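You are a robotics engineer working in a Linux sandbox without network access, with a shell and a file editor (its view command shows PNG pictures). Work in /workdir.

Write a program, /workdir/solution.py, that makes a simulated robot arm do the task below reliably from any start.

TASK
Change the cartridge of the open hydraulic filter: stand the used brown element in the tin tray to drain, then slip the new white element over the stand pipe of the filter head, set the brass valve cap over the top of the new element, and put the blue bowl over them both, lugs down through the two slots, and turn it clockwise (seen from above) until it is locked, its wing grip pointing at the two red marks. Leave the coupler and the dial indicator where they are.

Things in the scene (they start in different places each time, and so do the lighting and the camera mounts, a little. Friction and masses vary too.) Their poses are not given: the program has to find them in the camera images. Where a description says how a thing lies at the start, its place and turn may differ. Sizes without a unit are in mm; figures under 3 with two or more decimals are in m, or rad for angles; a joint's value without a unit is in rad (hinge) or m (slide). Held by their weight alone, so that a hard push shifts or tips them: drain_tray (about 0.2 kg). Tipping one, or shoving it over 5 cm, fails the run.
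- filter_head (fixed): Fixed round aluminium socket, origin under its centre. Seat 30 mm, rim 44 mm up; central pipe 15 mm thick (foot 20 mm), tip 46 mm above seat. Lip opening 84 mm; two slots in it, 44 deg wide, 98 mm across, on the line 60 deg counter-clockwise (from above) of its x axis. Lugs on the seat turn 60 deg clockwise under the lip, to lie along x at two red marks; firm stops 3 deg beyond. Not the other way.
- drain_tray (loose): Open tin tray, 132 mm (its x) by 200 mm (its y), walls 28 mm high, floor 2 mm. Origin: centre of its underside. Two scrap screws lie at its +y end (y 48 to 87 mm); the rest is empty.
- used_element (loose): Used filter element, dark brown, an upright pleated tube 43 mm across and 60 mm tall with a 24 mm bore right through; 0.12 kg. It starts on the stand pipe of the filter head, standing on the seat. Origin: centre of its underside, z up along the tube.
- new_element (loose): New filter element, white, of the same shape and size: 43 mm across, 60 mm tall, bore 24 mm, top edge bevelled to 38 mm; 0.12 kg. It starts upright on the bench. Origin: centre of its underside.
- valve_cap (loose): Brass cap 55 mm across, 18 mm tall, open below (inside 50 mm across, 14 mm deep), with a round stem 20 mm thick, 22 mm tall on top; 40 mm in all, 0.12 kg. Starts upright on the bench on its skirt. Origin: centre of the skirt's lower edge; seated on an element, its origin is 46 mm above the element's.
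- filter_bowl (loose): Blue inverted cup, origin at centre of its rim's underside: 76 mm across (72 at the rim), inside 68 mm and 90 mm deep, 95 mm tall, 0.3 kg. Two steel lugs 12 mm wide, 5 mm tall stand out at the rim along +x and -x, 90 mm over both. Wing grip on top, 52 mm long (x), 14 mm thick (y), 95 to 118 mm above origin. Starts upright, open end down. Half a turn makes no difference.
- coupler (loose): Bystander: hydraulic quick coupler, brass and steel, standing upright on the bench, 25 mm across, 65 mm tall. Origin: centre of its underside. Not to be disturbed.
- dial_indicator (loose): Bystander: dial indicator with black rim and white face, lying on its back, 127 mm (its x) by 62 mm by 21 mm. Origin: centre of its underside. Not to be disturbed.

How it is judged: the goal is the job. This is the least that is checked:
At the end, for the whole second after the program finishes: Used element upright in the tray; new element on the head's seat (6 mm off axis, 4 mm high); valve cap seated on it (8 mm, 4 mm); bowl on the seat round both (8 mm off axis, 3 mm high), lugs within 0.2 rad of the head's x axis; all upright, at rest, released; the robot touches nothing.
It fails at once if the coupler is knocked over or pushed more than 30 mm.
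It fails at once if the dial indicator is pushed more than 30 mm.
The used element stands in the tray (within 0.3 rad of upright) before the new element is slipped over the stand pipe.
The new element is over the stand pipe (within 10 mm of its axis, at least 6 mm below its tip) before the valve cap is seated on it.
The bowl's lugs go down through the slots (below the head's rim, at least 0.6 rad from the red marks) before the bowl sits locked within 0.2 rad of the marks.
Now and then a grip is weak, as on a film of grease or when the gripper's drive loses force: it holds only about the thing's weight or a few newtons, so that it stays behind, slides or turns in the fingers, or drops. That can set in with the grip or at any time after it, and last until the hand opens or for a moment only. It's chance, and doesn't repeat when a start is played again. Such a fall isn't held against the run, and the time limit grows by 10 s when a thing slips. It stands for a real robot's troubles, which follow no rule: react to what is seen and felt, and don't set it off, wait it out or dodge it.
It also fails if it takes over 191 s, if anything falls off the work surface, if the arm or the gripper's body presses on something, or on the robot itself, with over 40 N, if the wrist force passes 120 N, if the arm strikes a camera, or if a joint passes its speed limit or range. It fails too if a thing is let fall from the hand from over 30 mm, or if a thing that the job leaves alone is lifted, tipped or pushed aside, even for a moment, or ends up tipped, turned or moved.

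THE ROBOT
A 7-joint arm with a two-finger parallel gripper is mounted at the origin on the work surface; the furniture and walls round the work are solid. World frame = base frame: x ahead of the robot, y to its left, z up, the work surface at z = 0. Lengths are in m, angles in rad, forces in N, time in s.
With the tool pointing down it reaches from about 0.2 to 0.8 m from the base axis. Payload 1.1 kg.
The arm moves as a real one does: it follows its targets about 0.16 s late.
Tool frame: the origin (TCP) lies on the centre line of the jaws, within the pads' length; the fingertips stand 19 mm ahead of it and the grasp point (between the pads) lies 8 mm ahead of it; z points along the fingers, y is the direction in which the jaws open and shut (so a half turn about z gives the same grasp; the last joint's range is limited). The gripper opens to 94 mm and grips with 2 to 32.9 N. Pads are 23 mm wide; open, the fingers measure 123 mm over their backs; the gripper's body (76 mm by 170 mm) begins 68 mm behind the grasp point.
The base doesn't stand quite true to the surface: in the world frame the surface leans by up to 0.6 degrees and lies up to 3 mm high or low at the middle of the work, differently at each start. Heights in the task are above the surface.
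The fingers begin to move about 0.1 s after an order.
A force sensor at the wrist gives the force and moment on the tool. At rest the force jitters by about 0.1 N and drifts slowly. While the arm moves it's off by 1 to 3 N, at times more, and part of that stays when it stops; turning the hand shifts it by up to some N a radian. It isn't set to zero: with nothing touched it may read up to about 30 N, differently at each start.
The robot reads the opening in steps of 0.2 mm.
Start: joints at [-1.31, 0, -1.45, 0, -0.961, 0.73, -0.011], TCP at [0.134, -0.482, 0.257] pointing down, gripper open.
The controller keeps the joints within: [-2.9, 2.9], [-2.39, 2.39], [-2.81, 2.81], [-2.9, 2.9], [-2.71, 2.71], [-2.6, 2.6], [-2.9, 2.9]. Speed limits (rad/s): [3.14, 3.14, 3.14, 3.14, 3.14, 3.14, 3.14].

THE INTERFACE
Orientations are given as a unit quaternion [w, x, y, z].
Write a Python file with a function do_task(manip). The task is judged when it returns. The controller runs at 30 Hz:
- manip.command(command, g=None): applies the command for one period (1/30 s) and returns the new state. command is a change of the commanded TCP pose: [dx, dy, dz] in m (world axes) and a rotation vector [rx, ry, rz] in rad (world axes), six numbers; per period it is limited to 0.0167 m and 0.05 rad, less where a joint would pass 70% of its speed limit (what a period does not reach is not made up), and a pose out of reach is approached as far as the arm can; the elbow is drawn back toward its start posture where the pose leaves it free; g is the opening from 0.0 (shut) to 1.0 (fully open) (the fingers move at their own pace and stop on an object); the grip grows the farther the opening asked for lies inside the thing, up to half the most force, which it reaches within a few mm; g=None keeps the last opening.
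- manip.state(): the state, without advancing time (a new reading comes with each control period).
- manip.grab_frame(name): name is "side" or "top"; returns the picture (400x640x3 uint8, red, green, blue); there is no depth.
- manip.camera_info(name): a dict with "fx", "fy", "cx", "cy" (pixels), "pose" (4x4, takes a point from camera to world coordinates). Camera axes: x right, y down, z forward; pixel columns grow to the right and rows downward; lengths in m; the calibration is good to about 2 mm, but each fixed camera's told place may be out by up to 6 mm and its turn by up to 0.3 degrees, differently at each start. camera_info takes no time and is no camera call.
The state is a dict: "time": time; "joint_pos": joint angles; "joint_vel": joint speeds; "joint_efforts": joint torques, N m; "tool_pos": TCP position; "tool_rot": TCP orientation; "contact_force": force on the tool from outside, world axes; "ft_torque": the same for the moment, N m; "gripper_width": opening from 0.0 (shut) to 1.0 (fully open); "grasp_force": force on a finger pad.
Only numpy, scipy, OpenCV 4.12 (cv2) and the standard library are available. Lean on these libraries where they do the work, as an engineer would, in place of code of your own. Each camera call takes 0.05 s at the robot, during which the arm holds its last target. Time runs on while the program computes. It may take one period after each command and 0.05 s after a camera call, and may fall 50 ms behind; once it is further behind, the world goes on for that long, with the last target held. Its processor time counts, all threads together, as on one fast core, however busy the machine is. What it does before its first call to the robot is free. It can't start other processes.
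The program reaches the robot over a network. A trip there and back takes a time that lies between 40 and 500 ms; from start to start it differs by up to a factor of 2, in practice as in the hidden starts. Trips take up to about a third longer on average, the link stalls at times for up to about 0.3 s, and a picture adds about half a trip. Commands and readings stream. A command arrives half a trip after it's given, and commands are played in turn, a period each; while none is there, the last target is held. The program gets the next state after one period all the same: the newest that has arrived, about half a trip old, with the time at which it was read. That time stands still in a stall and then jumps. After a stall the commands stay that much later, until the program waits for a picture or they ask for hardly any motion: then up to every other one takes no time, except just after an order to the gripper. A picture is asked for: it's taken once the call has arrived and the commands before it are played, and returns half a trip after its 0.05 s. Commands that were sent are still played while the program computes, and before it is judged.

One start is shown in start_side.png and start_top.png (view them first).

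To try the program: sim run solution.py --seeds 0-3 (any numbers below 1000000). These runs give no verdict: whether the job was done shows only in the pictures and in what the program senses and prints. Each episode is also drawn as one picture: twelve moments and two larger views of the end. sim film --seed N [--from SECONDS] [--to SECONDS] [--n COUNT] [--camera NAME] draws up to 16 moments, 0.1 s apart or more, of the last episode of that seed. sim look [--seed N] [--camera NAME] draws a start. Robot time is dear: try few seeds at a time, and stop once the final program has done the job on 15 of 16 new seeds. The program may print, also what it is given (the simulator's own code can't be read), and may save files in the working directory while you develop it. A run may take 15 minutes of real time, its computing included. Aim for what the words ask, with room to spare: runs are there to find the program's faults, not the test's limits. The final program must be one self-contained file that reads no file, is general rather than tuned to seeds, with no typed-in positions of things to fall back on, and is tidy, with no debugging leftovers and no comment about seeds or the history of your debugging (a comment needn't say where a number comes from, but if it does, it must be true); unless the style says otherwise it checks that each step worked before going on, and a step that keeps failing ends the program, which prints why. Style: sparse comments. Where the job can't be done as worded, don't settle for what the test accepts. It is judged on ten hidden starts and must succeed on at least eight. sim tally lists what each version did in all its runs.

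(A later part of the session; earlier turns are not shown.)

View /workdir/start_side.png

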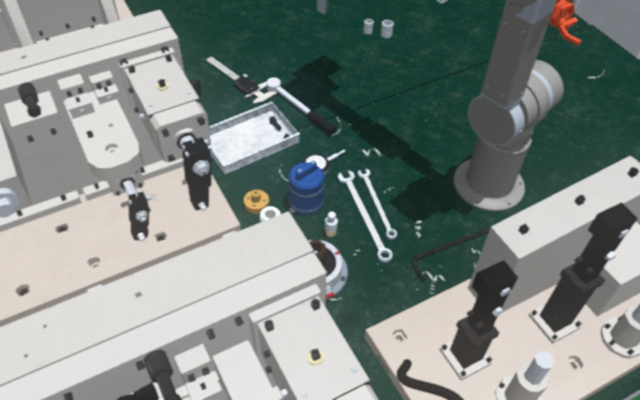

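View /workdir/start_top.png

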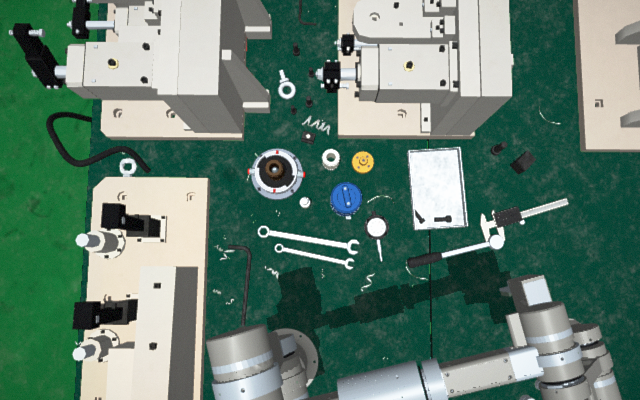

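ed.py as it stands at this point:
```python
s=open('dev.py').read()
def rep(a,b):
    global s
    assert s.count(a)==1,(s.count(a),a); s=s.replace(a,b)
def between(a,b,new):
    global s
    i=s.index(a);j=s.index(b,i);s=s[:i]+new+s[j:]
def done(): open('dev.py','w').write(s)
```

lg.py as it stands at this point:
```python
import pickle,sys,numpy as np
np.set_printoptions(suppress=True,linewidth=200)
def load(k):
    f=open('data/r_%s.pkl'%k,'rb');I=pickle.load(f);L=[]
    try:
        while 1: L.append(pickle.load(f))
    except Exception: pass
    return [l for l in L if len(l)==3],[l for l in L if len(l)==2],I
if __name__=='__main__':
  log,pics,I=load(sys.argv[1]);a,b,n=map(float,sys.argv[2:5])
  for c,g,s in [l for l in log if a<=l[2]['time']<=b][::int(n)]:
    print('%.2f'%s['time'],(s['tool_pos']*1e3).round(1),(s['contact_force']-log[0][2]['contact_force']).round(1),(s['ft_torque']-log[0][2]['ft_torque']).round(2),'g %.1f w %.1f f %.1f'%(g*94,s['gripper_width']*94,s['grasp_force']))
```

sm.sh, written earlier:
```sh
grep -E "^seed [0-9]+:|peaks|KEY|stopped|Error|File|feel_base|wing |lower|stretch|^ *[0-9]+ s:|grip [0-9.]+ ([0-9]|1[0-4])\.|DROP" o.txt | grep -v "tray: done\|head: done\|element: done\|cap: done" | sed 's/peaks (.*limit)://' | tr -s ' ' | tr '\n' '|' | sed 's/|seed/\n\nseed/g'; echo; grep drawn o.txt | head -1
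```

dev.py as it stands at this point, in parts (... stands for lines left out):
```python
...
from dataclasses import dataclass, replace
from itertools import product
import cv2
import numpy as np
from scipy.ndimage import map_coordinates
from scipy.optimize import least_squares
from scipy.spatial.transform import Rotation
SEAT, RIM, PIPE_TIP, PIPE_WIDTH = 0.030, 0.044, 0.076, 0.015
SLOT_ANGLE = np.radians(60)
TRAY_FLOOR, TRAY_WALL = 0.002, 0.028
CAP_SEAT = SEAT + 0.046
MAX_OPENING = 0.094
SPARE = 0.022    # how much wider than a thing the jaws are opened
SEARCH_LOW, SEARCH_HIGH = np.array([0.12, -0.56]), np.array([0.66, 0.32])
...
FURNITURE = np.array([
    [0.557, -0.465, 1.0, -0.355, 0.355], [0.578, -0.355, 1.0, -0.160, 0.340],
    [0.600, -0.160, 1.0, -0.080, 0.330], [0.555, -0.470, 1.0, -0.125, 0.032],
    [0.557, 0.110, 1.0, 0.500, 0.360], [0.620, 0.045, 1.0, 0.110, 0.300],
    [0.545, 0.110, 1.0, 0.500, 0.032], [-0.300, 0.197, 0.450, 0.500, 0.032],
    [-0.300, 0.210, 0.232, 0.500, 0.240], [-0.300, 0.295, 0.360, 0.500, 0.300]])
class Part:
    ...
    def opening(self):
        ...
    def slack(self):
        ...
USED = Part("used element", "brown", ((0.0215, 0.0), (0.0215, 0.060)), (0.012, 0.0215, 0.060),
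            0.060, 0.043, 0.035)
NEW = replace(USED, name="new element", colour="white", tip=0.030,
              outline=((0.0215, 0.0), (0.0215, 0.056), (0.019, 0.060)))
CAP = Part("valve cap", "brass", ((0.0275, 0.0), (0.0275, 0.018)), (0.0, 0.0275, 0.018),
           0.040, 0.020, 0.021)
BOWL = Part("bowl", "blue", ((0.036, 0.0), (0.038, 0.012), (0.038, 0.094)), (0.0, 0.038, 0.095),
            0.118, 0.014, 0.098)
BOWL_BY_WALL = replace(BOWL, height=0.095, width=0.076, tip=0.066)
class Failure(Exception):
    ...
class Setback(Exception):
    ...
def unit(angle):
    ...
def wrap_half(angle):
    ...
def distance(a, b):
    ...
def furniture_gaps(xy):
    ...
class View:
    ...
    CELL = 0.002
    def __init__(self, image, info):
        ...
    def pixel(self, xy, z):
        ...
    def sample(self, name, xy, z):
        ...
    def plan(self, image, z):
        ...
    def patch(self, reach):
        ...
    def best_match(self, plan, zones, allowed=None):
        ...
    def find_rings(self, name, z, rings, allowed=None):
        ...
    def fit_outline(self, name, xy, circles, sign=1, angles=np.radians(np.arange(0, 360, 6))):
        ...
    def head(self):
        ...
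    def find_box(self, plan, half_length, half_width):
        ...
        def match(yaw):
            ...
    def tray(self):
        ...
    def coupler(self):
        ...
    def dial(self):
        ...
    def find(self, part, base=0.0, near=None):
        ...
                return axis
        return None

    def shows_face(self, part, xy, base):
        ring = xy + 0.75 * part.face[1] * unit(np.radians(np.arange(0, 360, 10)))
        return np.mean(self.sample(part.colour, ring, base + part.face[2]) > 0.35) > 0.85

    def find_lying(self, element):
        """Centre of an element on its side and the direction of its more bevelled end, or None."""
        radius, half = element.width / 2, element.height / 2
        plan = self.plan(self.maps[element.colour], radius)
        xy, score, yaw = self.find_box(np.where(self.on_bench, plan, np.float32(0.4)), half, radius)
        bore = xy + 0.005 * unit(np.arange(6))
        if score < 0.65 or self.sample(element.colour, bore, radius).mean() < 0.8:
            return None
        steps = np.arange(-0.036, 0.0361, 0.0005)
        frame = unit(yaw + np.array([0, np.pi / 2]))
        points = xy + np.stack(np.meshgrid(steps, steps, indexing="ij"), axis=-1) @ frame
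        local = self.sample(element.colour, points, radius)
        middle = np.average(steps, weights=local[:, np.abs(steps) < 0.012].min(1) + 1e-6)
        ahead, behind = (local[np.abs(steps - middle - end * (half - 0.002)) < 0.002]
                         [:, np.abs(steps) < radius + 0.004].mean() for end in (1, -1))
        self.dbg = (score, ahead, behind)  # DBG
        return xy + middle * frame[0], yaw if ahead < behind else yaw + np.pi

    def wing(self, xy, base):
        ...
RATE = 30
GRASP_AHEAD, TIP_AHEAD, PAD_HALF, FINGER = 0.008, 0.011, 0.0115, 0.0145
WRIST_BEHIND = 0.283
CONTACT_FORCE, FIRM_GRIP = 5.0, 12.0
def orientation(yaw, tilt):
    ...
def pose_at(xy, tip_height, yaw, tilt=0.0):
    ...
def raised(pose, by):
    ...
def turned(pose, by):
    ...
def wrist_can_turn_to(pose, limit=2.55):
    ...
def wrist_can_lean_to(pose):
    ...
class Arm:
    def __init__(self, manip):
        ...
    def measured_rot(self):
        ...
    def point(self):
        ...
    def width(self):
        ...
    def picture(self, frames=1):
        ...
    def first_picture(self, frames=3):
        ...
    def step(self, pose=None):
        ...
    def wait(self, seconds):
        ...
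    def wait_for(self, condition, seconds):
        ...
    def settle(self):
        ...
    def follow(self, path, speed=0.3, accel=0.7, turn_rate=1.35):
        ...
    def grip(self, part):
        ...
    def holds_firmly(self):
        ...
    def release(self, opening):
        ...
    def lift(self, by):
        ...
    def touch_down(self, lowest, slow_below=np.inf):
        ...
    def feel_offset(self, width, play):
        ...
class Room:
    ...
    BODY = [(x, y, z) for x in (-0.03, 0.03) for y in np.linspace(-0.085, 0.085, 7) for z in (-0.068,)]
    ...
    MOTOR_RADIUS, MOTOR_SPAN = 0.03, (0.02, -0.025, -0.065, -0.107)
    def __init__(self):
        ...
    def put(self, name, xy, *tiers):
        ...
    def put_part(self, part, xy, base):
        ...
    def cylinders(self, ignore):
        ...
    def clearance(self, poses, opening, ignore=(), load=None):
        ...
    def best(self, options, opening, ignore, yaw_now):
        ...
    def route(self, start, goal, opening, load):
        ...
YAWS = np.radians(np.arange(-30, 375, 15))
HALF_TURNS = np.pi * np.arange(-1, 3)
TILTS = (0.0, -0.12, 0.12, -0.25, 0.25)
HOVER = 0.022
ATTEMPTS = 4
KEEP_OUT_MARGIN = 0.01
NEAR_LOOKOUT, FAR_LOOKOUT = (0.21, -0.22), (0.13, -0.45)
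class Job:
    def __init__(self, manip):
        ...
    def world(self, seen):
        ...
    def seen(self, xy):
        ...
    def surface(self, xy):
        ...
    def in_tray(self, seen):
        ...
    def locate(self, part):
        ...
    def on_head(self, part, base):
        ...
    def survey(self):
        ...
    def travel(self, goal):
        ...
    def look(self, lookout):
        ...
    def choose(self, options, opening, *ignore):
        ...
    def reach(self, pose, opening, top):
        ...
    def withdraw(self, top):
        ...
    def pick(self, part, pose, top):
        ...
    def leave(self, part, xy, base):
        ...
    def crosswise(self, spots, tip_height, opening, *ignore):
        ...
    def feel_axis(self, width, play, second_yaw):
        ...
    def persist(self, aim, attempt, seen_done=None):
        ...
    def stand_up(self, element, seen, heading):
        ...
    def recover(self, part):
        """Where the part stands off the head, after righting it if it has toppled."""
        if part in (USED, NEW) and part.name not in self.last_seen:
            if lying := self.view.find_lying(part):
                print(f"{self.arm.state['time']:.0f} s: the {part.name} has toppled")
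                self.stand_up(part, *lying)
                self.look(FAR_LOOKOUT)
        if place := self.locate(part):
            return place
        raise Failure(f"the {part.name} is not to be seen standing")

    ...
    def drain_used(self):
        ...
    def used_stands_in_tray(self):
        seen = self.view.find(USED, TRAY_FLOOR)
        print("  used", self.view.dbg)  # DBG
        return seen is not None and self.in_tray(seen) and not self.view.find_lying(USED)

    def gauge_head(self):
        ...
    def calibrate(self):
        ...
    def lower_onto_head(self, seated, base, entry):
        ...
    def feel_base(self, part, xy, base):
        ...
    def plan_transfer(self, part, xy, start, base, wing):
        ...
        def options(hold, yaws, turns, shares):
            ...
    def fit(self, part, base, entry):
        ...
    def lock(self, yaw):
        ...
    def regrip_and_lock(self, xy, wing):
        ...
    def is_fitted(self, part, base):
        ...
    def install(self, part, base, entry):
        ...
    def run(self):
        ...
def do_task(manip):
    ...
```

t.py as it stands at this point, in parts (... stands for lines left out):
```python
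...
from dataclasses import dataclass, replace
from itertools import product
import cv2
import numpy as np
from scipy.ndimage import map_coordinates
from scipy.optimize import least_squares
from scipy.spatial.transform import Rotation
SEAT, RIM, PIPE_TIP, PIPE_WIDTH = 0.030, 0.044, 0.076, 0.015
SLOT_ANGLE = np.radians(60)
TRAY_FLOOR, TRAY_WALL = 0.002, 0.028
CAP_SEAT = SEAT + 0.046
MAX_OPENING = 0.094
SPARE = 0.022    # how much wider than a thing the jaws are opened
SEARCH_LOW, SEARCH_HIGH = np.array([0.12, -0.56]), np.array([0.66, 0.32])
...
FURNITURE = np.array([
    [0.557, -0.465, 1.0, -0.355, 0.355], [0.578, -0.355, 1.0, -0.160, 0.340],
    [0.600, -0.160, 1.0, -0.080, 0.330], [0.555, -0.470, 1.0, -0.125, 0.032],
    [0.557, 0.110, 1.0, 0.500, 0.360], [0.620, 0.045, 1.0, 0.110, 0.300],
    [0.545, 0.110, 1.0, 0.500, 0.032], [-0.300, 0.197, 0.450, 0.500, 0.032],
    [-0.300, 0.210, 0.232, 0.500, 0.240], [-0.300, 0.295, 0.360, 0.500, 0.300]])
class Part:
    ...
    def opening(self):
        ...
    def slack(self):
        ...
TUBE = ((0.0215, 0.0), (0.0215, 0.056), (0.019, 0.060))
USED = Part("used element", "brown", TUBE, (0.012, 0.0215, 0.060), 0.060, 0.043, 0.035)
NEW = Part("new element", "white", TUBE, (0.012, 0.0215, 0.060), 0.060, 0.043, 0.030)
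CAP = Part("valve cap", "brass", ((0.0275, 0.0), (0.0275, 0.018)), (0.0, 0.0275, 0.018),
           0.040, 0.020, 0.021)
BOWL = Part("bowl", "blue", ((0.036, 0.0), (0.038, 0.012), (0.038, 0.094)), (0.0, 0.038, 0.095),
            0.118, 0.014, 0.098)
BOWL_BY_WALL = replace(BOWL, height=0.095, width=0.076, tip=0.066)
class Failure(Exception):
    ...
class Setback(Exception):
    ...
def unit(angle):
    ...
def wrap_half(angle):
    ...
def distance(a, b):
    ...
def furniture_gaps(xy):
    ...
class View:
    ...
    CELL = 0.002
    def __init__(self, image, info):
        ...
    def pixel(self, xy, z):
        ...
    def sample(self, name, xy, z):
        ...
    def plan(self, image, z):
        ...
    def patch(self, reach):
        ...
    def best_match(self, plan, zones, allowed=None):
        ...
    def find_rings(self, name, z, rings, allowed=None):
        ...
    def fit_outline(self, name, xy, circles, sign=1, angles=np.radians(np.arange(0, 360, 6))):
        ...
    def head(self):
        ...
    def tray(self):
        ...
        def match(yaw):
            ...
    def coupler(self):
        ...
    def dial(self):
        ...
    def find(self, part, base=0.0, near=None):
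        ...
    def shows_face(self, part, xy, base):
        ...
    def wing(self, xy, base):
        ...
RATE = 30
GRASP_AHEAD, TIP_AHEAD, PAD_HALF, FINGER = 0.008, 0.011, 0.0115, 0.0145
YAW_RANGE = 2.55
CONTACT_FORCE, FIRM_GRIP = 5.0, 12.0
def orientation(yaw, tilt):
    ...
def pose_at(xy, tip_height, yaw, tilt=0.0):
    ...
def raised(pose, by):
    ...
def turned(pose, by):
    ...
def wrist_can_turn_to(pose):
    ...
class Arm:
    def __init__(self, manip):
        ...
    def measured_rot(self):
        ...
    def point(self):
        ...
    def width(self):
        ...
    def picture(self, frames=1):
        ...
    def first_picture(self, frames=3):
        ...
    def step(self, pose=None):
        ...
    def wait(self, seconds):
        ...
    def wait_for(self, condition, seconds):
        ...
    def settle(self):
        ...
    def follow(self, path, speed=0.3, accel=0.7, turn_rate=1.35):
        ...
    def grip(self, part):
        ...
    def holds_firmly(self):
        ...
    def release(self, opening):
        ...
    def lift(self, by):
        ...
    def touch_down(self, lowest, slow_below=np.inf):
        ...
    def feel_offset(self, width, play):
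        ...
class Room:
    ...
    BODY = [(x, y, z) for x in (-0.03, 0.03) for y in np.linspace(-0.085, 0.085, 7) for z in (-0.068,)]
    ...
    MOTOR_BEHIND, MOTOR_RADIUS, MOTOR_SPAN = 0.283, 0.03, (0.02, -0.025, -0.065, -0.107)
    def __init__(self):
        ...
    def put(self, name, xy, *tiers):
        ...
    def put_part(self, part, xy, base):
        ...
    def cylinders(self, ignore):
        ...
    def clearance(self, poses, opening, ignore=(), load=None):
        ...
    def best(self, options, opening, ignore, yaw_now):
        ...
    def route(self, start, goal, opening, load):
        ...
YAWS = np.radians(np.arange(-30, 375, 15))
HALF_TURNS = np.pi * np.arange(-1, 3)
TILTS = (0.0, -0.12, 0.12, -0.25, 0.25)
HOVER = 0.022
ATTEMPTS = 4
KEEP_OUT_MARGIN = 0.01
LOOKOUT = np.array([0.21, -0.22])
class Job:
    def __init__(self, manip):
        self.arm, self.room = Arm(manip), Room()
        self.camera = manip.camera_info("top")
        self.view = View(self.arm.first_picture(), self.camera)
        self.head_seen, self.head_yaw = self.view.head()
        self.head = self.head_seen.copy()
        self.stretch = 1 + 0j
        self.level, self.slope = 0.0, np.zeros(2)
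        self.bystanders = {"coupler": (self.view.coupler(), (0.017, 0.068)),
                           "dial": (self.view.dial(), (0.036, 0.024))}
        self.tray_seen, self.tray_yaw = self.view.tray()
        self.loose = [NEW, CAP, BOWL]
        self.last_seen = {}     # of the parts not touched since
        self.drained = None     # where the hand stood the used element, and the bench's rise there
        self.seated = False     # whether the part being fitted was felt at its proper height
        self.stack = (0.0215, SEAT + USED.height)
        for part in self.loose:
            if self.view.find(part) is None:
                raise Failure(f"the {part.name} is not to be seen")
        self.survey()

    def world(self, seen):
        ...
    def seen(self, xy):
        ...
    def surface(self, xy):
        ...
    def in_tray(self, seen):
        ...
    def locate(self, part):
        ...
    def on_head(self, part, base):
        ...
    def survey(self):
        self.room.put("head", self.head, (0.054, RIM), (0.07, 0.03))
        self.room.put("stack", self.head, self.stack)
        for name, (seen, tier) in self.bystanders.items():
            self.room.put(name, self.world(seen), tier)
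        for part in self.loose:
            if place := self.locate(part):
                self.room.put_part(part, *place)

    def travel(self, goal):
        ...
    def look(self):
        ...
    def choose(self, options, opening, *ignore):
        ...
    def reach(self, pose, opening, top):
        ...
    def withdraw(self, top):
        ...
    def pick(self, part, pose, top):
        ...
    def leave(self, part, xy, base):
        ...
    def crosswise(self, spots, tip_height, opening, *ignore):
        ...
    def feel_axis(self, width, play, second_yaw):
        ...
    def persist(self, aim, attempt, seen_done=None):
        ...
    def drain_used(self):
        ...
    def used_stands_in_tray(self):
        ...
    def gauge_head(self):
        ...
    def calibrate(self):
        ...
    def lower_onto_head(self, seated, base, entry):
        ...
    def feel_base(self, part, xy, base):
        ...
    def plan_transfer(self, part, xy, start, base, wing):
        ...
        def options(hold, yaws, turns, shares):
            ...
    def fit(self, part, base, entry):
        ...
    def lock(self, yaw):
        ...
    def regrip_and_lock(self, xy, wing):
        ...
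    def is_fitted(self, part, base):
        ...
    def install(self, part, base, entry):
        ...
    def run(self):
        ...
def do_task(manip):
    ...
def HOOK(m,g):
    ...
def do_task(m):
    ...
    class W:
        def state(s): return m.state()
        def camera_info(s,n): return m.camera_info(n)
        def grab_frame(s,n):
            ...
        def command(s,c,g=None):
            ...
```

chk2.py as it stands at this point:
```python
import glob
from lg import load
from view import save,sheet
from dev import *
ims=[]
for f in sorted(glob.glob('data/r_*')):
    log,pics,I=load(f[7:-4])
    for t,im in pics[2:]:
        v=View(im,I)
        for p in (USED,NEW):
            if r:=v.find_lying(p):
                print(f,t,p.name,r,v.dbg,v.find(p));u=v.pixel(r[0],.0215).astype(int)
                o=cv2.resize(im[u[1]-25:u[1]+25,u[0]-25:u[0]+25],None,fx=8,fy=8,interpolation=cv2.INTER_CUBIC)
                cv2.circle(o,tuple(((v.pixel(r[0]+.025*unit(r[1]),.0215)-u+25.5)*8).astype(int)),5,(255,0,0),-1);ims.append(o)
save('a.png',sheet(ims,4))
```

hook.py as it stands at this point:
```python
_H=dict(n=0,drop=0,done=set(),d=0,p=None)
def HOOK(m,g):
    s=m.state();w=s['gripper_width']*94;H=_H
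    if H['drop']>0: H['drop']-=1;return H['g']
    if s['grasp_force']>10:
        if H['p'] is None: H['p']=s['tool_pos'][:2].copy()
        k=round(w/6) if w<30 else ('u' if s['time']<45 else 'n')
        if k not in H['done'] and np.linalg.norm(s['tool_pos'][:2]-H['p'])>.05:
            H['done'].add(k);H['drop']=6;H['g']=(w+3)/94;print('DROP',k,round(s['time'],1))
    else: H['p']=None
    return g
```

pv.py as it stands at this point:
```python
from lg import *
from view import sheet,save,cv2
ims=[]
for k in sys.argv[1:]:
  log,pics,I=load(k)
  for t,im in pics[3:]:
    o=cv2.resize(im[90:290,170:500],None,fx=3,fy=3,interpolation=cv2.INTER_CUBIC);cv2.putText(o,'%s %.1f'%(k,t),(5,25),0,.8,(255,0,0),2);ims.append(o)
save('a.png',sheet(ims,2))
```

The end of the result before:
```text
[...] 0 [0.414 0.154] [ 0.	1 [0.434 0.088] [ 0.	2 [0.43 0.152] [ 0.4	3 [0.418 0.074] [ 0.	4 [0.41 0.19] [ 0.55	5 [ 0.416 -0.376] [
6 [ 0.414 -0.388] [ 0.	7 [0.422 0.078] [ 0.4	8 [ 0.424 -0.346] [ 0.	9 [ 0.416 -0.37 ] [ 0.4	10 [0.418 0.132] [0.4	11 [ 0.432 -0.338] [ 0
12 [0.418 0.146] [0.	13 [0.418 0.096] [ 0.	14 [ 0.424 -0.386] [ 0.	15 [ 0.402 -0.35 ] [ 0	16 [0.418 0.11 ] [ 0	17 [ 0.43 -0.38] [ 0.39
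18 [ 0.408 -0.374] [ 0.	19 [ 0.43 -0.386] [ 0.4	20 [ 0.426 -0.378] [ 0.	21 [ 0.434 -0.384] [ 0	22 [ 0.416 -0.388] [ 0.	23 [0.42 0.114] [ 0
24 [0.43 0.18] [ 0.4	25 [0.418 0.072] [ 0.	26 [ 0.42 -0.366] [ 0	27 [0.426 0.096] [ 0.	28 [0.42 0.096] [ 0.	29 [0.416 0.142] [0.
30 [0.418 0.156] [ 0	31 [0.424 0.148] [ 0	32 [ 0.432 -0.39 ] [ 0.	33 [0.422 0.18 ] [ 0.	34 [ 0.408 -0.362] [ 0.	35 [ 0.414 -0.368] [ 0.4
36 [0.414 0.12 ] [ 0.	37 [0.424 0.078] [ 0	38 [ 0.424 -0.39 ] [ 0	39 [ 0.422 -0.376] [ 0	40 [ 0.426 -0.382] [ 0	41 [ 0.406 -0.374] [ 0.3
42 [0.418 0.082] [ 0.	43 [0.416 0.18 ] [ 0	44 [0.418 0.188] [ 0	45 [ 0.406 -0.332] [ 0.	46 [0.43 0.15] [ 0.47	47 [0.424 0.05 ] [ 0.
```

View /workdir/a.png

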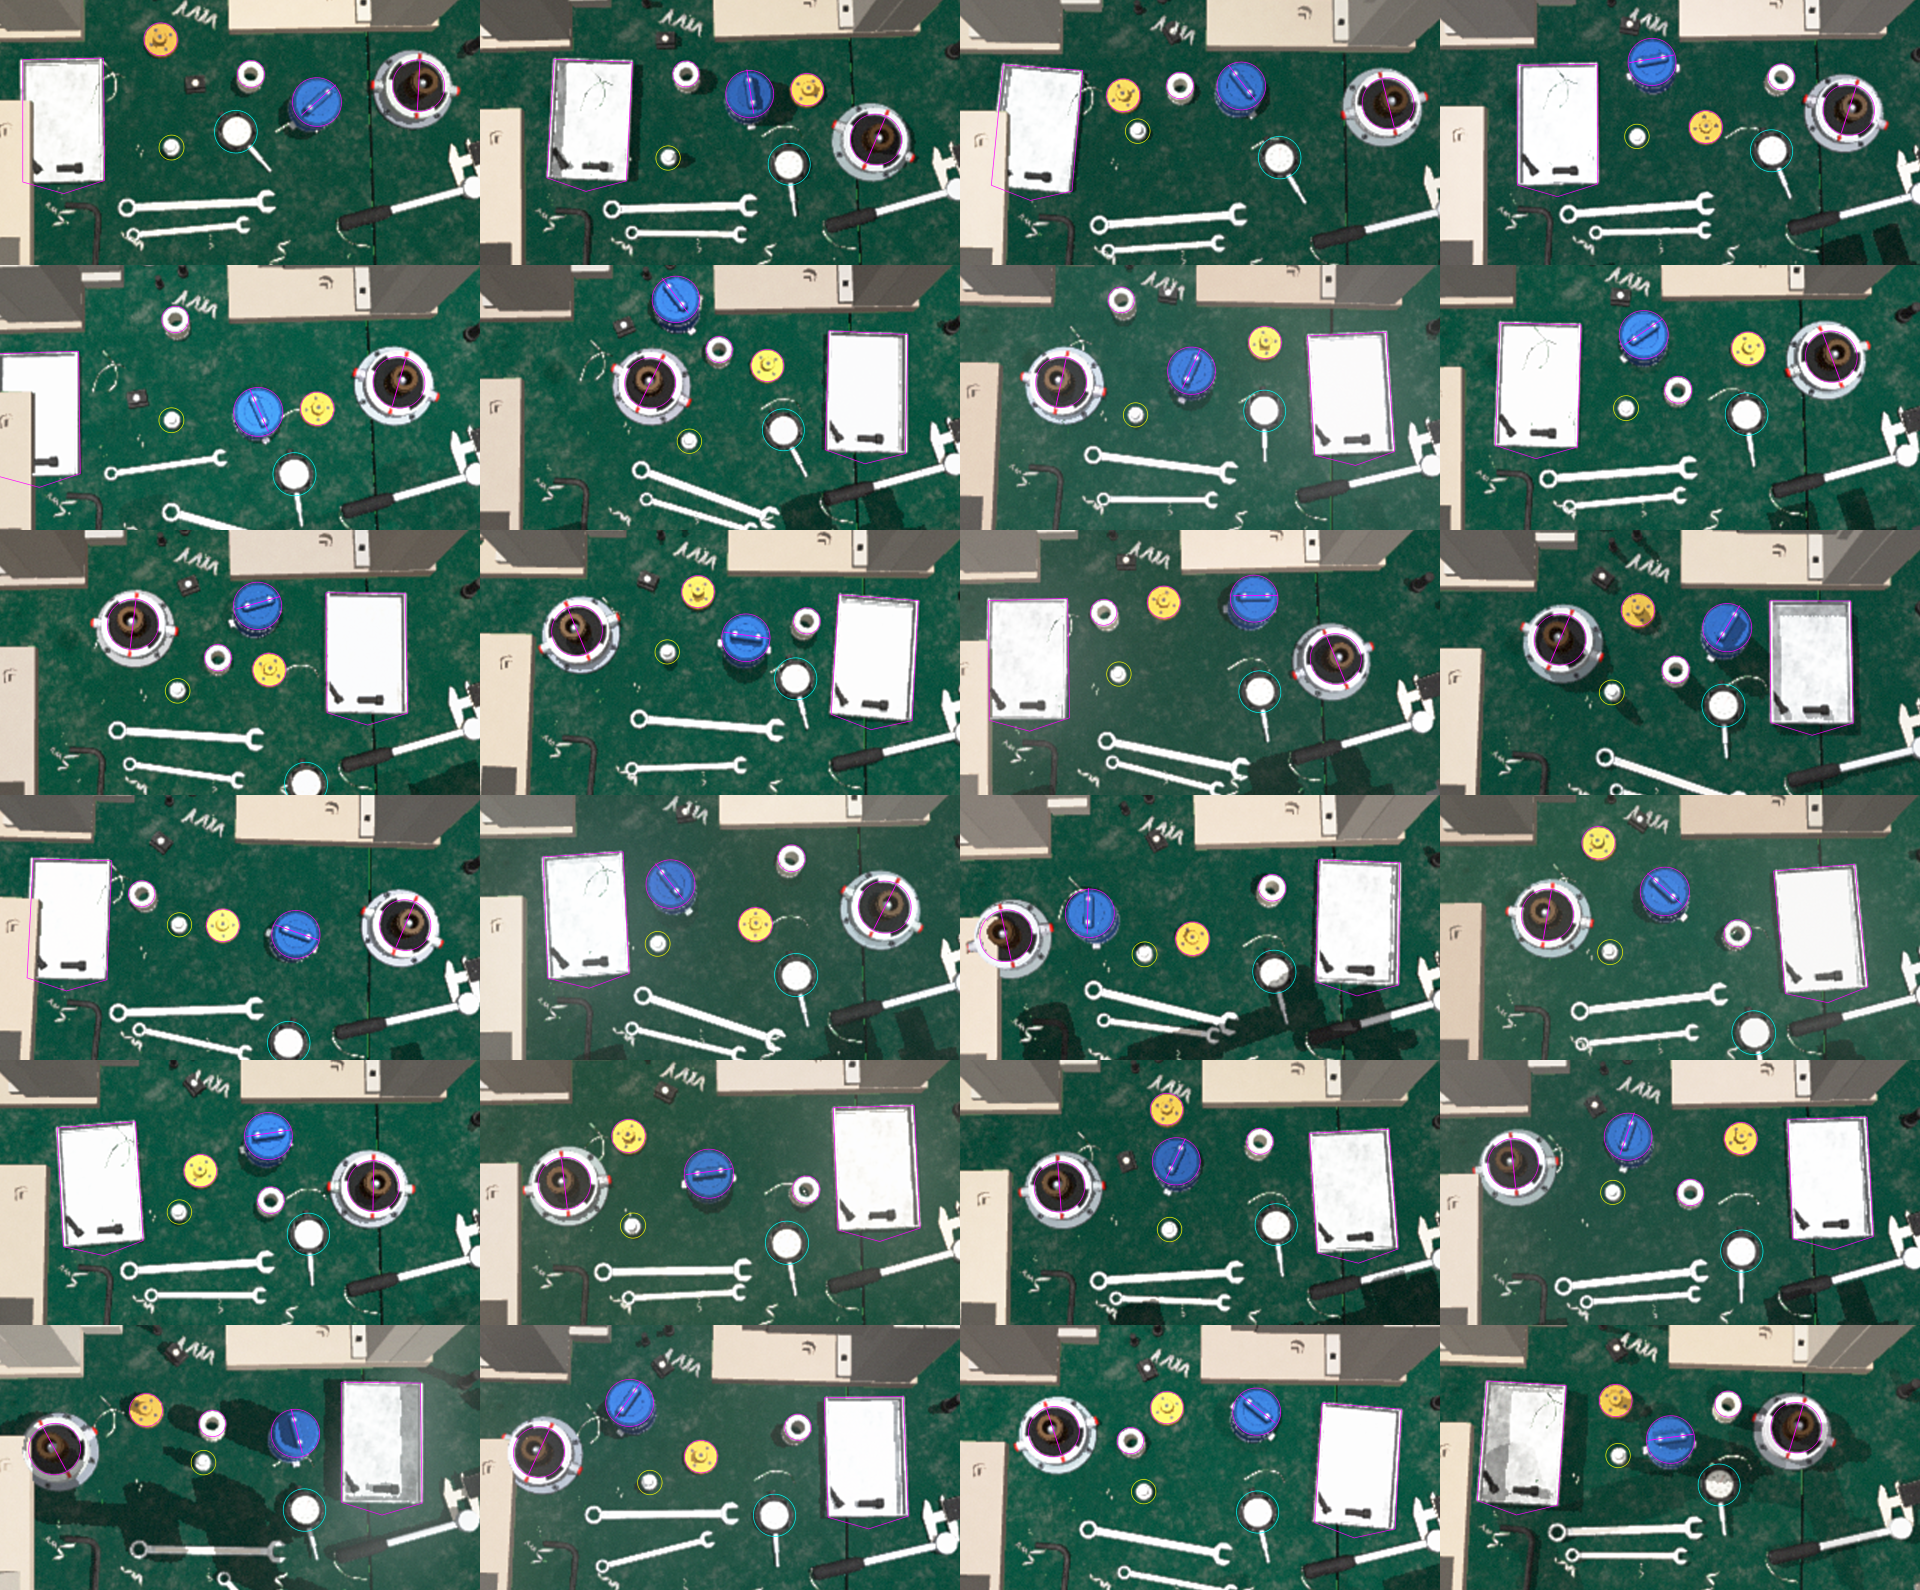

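```bash
cd /workdir; python3 - <<'E'
from ed import *
between('    def find_lying(','    def wing(','''    def find_lying(self, element, before):
        """Centre of an element on its side and the direction of its more bevelled end, or None."""
        radius, half = element.width / 2, element.height / 2
        plan, earlier = (view.plan(view.maps[element.colour], radius) for view in (self, before))
        telling = self.on_bench & (earlier < 0.5)
        xy, score, yaw = self.find_box(np.where(telling, plan, np.float32(0.5)), half, radius)
        if score < 0.6:
            return None
        frame = unit(yaw + np.array([0, np.pi / 2]))
        steps = np.arange(-0.008, 0.0081, 0.00025)[:, None]

        def extent(starts, direction):
            points = xy + (np.array(starts)[:, None] + steps * direction) @ frame
            return np.percentile(self.sample(element.colour, points, radius).mean(1), 30)

        def corner_cut(end, side):
            along = extent([(end * half, b) for b in np.linspace(-0.012, 0.012, 9)], (end, 0))
            across = extent([(a, side * radius) for a in np.linspace(-0.02, 0.02, 15)], (0, side))
            diagonal = extent([(end * half, side * radius)], np.array([end, side]) / np.sqrt(2))
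            return (along + across) / np.sqrt(2) - diagonal

        ahead, behind = (max(corner_cut(end, 1), corner_cut(end, -1)) for end in (1, -1))
        self.dbg = (score, [round(16*float(corner_cut(e, s)),1) for e in (1,-1) for s in (1,-1)]); print("  DROP lying", self.dbg)  # DBG
        return xy, yaw if ahead > behind else yaw + np.pi

''')
rep("self.view = View(self.arm.first_picture(), self.camera)","self.view = self.first_view = View(self.arm.first_picture(), self.camera)")
between('        if part in (USED, NEW) and','        if place := self.locate(part):\n            return place','''        if self.locate(part) is None:
            self.look(FAR_LOOKOUT)
        if part in (USED, NEW) and self.locate(part) is None:
            if lying := self.view.find_lying(part, self.first_view):
                print(f"{self.arm.state['time']:.0f} s: the {part.name} has toppled")
                self.stand_up(part, *lying)
                self.look(FAR_LOOKOUT)
''')
rep(' and not self.view.find_lying(USED)','')
done()
E
sed -i 's/if r:=v.find_lying(p):/if v.find(p) is None and t<64 and (r:=v.find_lying(p,View(pics[0][1],I))):/' chk2.py; python3 chk2.py | grep data; cp a.png c.png; cat dev.py hook.py harness.py > t.py; sed -i "s/s\['time'\]<45/s['time']<30/; s/'u' if s\['time'\]<30 else 'n'/'u' if s['time']<30 or H.get('pipe') is None else 'n'/; s/^    if H\['drop'\]>0/    if 13<w<16 and s['grasp_force']>2: H['pipe']=1\n&/" hook.py; cat dev.py hook.py harness.py > t.py; sim run t.py --seeds 1,9,12 > o.txt; sh sm.sh
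```

View /workdir/c.png

```text
data/r_0.20817.pkl 59.8083 new element (array([ 0.296, -0.304]), np.float64(5.724679946541401)) (0.6458247303962708, [5.2, 6.6, 5.6, 8.3]) None
data/r_0.22076.pkl 59.5083 new element (array([ 0.236, -0.304]), np.float64(1.5707963267948966)) (0.6438869833946228, [12.0, 11.2, 3.6, 10.5]) None
data/r_0.22276.pkl 62.1583 new element (array([ 0.29 , -0.218]), np.float64(5.131268000863329)) (0.7480872869491577, [9.0, 6.7, 9.0, 5.4]) None
data/r_0.23412.pkl 19.6 used element (array([0.336, 0.108]), np.float64(1.186823891356144)) (0.8439846038818359, [6.9, 7.6, 4.9, 4.6]) None
data/r_0.23449.pkl 56.5 new element (array([ 0.304, -0.286]), np.float64(4.328416544945937)) (0.6407061815261841, [4.6, 3.3, 10.0, 6.2]) None
data/r_0.23851.pkl 56.5667 new element (array([ 0.294, -0.296]), np.float64(4.328416544945937)) (0.6659756302833557, [9.6, 7.6, 10.0, 7.4]) None
data/r_0.24581.pkl 57.5417 new element (array([ 0.302, -0.292]), np.float64(1.186823891356144)) (0.6543774604797363, [11.8, 8.2, 9.7, 6.8]) None
data/r_0.24929.pkl 63.3333 new element (array([ 0.294, -0.284]), np.float64(1.186823891356144)) (0.6639812588691711, [12.1, 7.6, 9.5, 6.7]) None
data/r_0.25111.pkl 58.7917 new element (array([ 0.248, -0.34 ]), np.float64(0.3839724354387525)) (0.6969926953315735, [6.8, 7.2, 6.3, 5.6]) None
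data/r_0.26186.pkl 18.725 used element (array([ 0.278, -0.286]), np.float64(2.443460952792061)) (0.8348316550254822, [7.3, 6.5, 4.4, 5.1]) None
seed 1: ran (166.25 s, 2.16 s of it while the program computed)| {'wrist_N': 50.27, 'joint_speed': 0.63}| KEY 0.26186| DROP u 15.9| 17 s: the used element slipped out of the fingers| DROP lying (0.8368797898292542, [7.6, 6.3, 4.2, 5.6])| 20 s: the used element has toppled| stretch (1.0033+0.0008j) level -1.0 rise None| DROP n 79.0| 80 s: the new element slipped out of the fingers| DROP lying (0.7784988880157471, [0.8, 8.5, 8.0, 8.4])| 83 s: the new element has toppled| 108 s: the fingers stopped at 49 mm on the new element| 124.9 lower new element -0.2 .| DROP 3 134.4| 135 s: the valve cap slipped out of the fingers| 151.3 lower valve cap 0.2 .| DROP 2 160.0| 161 s: the bowl slipped out of the fingers| stopped: the bowl is not to be seen standing

seed 9: ran (130.52 s, 1.55 s of it while the program computed)| {'wrist_N': 48.36, 'joint_speed': 0.43}| KEY 0.23412| DROP u 16.4| 17 s: the used element slipped out of the fingers| DROP lying (0.8445043563842773, [8.6, 6.9, 4.0, 4.6])| 21 s: the used element has toppled| stretch (1.0001+0.0054j) level -2.3 rise None| DROP n 78.8| 79 s: the new element slipped out of the fingers| 86.6 grip 42.5 7.1 [ 0.34 -0.191 0.04 2.618 0.12 ]| 97.8 lower new element -1.9 .| DROP 3 107.6| 108 s: the valve cap slipped out of the fingers| 117.0 grip 17.3 14.4 [ 5.040e-01 -2.000e-03 3.000e-02 3.142e+00 0.000e+00]| 122.0 lower valve cap 11.0 .| 124.1 lower valve cap 6.4 .| stopped: the valve cap is not to be seen standing

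seed 12: ran (90.8 s, 1.76 s of it while the program computed)| {'wrist_N': 20.66, 'joint_speed': 0.63}| KEY 0.22276| DROP u 15.8| 17 s: the used element slipped out of the fingers| stretch (0.9966+0.0017j) level 2.5 rise None| DROP n 58.8| 60 s: the new element slipped out of the fingers| DROP lying (0.7100573778152466, [7.4, 7.2, 10.7, 6.8])| 63 s: the new element has toppled| 68.4 grip 18.1 0.0 [ 0.181 -0.531 0.024 2.025 -0.8 ]| 68 s: the fingers stopped at 18 mm on the new element| DROP lying (0.7275637984275818, [10.4, 5.6, 1.3, 10.1])| 72 s: the new element has toppled| 77.4 grip 18.1 0.0 [ 0.178 -0.495 0.024 1.815 0.8 ]| 77 s: the fingers stopped at 18 mm on the new element| DROP lying (0.724782407283783, [10.2, 4.9, 1.6, 10.1])| 81 s: the new element has toppled| 86.2 grip 18.1 0.0 [ 0.178 -0.497 0.024 1.815 0.8 ]| 86 s: the fingers stopped at 18 mm on the new element| stopped: fit the new element: not done after 4 tries|
seed 1 drawn, picture: /workdir/pics/film_37_1.png
```

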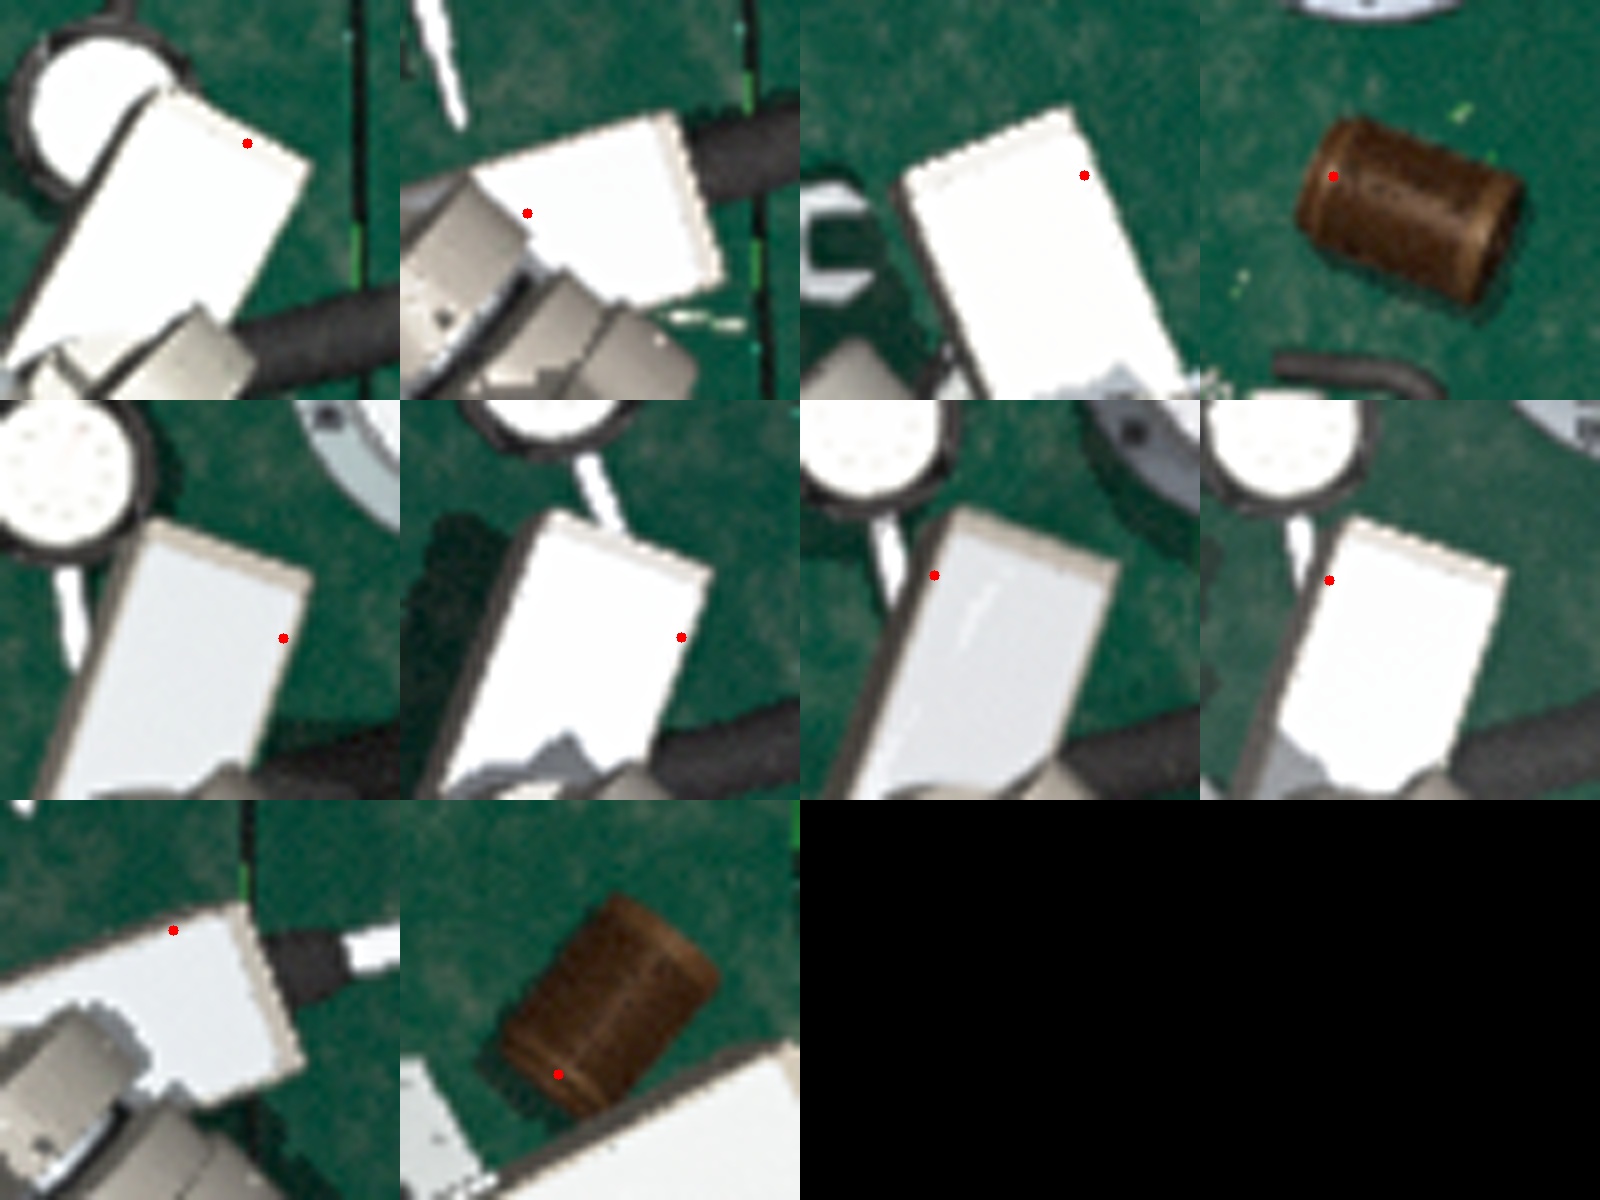

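```bash
cd /workdir; sed -i 's/im\[90:290,170:500\],None,fx=3,fy=3/im[90:340,170:530],None,fx=1.8,fy=1.8/; s/sheet(ims,2)/sheet(ims,3)/; s/for t,im in pics\[3:\]:/for t,im in [p for p in pics[3:] if p[0]>float(os.environ.get("T",0))]:/; s/^ims=\[\]/import os;ims=[]/' pv.py; T=80 python3 pv.py 0.26186 0.23412 0.22276; cat > pk.py <<'E'
from lg import *
for k in sys.argv[1:]:
    log,_,_=load(k);last=-9
    for c,g,s in log:
        f=s['contact_force']-log[0][2]['contact_force']
        if np.linalg.norm(f)>24 and s['time']>last+.4: last=s['time'];print(k,round(last,1),f.round(),s['tool_pos'].round(3),round(s['gripper_width']*94),s['joint_pos'].round(2))
    q=np.array([l[2]['joint_pos'] for l in log]);print(q.min(0).round(2),q.max(0).round(2))
E
python3 pk.py 0.26186 0.23412; sed -n '/^seed 9:/,/^seed 12/p' o.txt | tail -16
```

View /workdir/a.png

```text
0.26186 24.4 [-10.  17.  37.] [ 0.283 -0.292  0.044] 65 [-0.87 -0.56 -2.43  0.08 -0.82  0.   -0.18]
0.26186 24.8 [10. 10. 20.] [ 0.29  -0.297  0.038] 65 [-0.87 -0.53 -2.43  0.1  -0.79 -0.02 -0.19]
0.26186 25.2 [10. 11. 20.] [ 0.29  -0.297  0.038] 65 [-0.87 -0.53 -2.43  0.1  -0.79 -0.02 -0.19]
0.26186 25.7 [ 9. 11. 20.] [ 0.29  -0.297  0.038] 65 [-0.87 -0.53 -2.43  0.1  -0.79 -0.02 -0.19]
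0.26186 34.3 [24.  3. 11.] [ 0.288 -0.299  0.034] 47 [-1.01  0.89 -1.13  0.25 -0.97  1.25  0.25]
0.26186 34.7 [35. -2. 16.] [ 0.295 -0.296  0.035] 62 [-1.01  0.89 -1.13  0.27 -0.97  1.25  0.25]
0.26186 35.1 [36. -2. 16.] [ 0.295 -0.296  0.035] 62 [-1.01  0.89 -1.13  0.27 -0.97  1.25  0.25]
0.26186 35.6 [35. -2. 16.] [ 0.295 -0.296  0.035] 62 [-1.01  0.89 -1.13  0.27 -0.97  1.25  0.25]
0.26186 36.0 [35. -1. 16.] [ 0.295 -0.296  0.035] 62 [-1.01  0.89 -1.13  0.27 -0.97  1.25  0.25]
[-1.31 -0.63 -2.52 -0.9  -1.16 -0.02 -2.08] [ 0.29  0.89 -0.92  0.67 -0.71  1.29  2.09]
0.23412 115.9 [-8. -4. 35.] [ 0.504 -0.003  0.059] 42 [-0.02  0.15 -1.73 -0.   -0.8   0.46 -0.02]
[-1.31 -0.7  -2.56 -0.24 -1.28  0.13 -2.55] [ 0.58  0.31 -1.45  0.94 -0.73  0.73  1.04]
    101 s: fit the new element: done
      on_head valve cap (0.0,) None
      gaps [15. 22.] [[3.14, 0.12], [3.14, 0.12]]
      105.4 grip 19.3 16.4 [ 0.528 -0.075  0.031  3.142  0.12 ]
    DROP 3 107.6
    108 s: the valve cap slipped out of the fingers
      on_head valve cap (0.0,) None
      on_head valve cap (0.0,) None
      gaps [22. 22.] [[3.14, 0.0], [3.14, 0.0]]
      117.0 grip 17.3 14.4 [ 5.040e-01 -2.000e-03  3.000e-02  3.142e+00  0.000e+00]
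      122.0 lower valve cap 11.0 .
      124.1 lower valve cap 6.4 .
      on_head valve cap (0.58,) [ 2.5 15.6]
      on_head valve cap (0.58,) [ 2.5 15.6]
    stopped: the valve cap is not to be seen standing
seed 12: ran (90.8 s, 1.76 s of it while the program computed)
```

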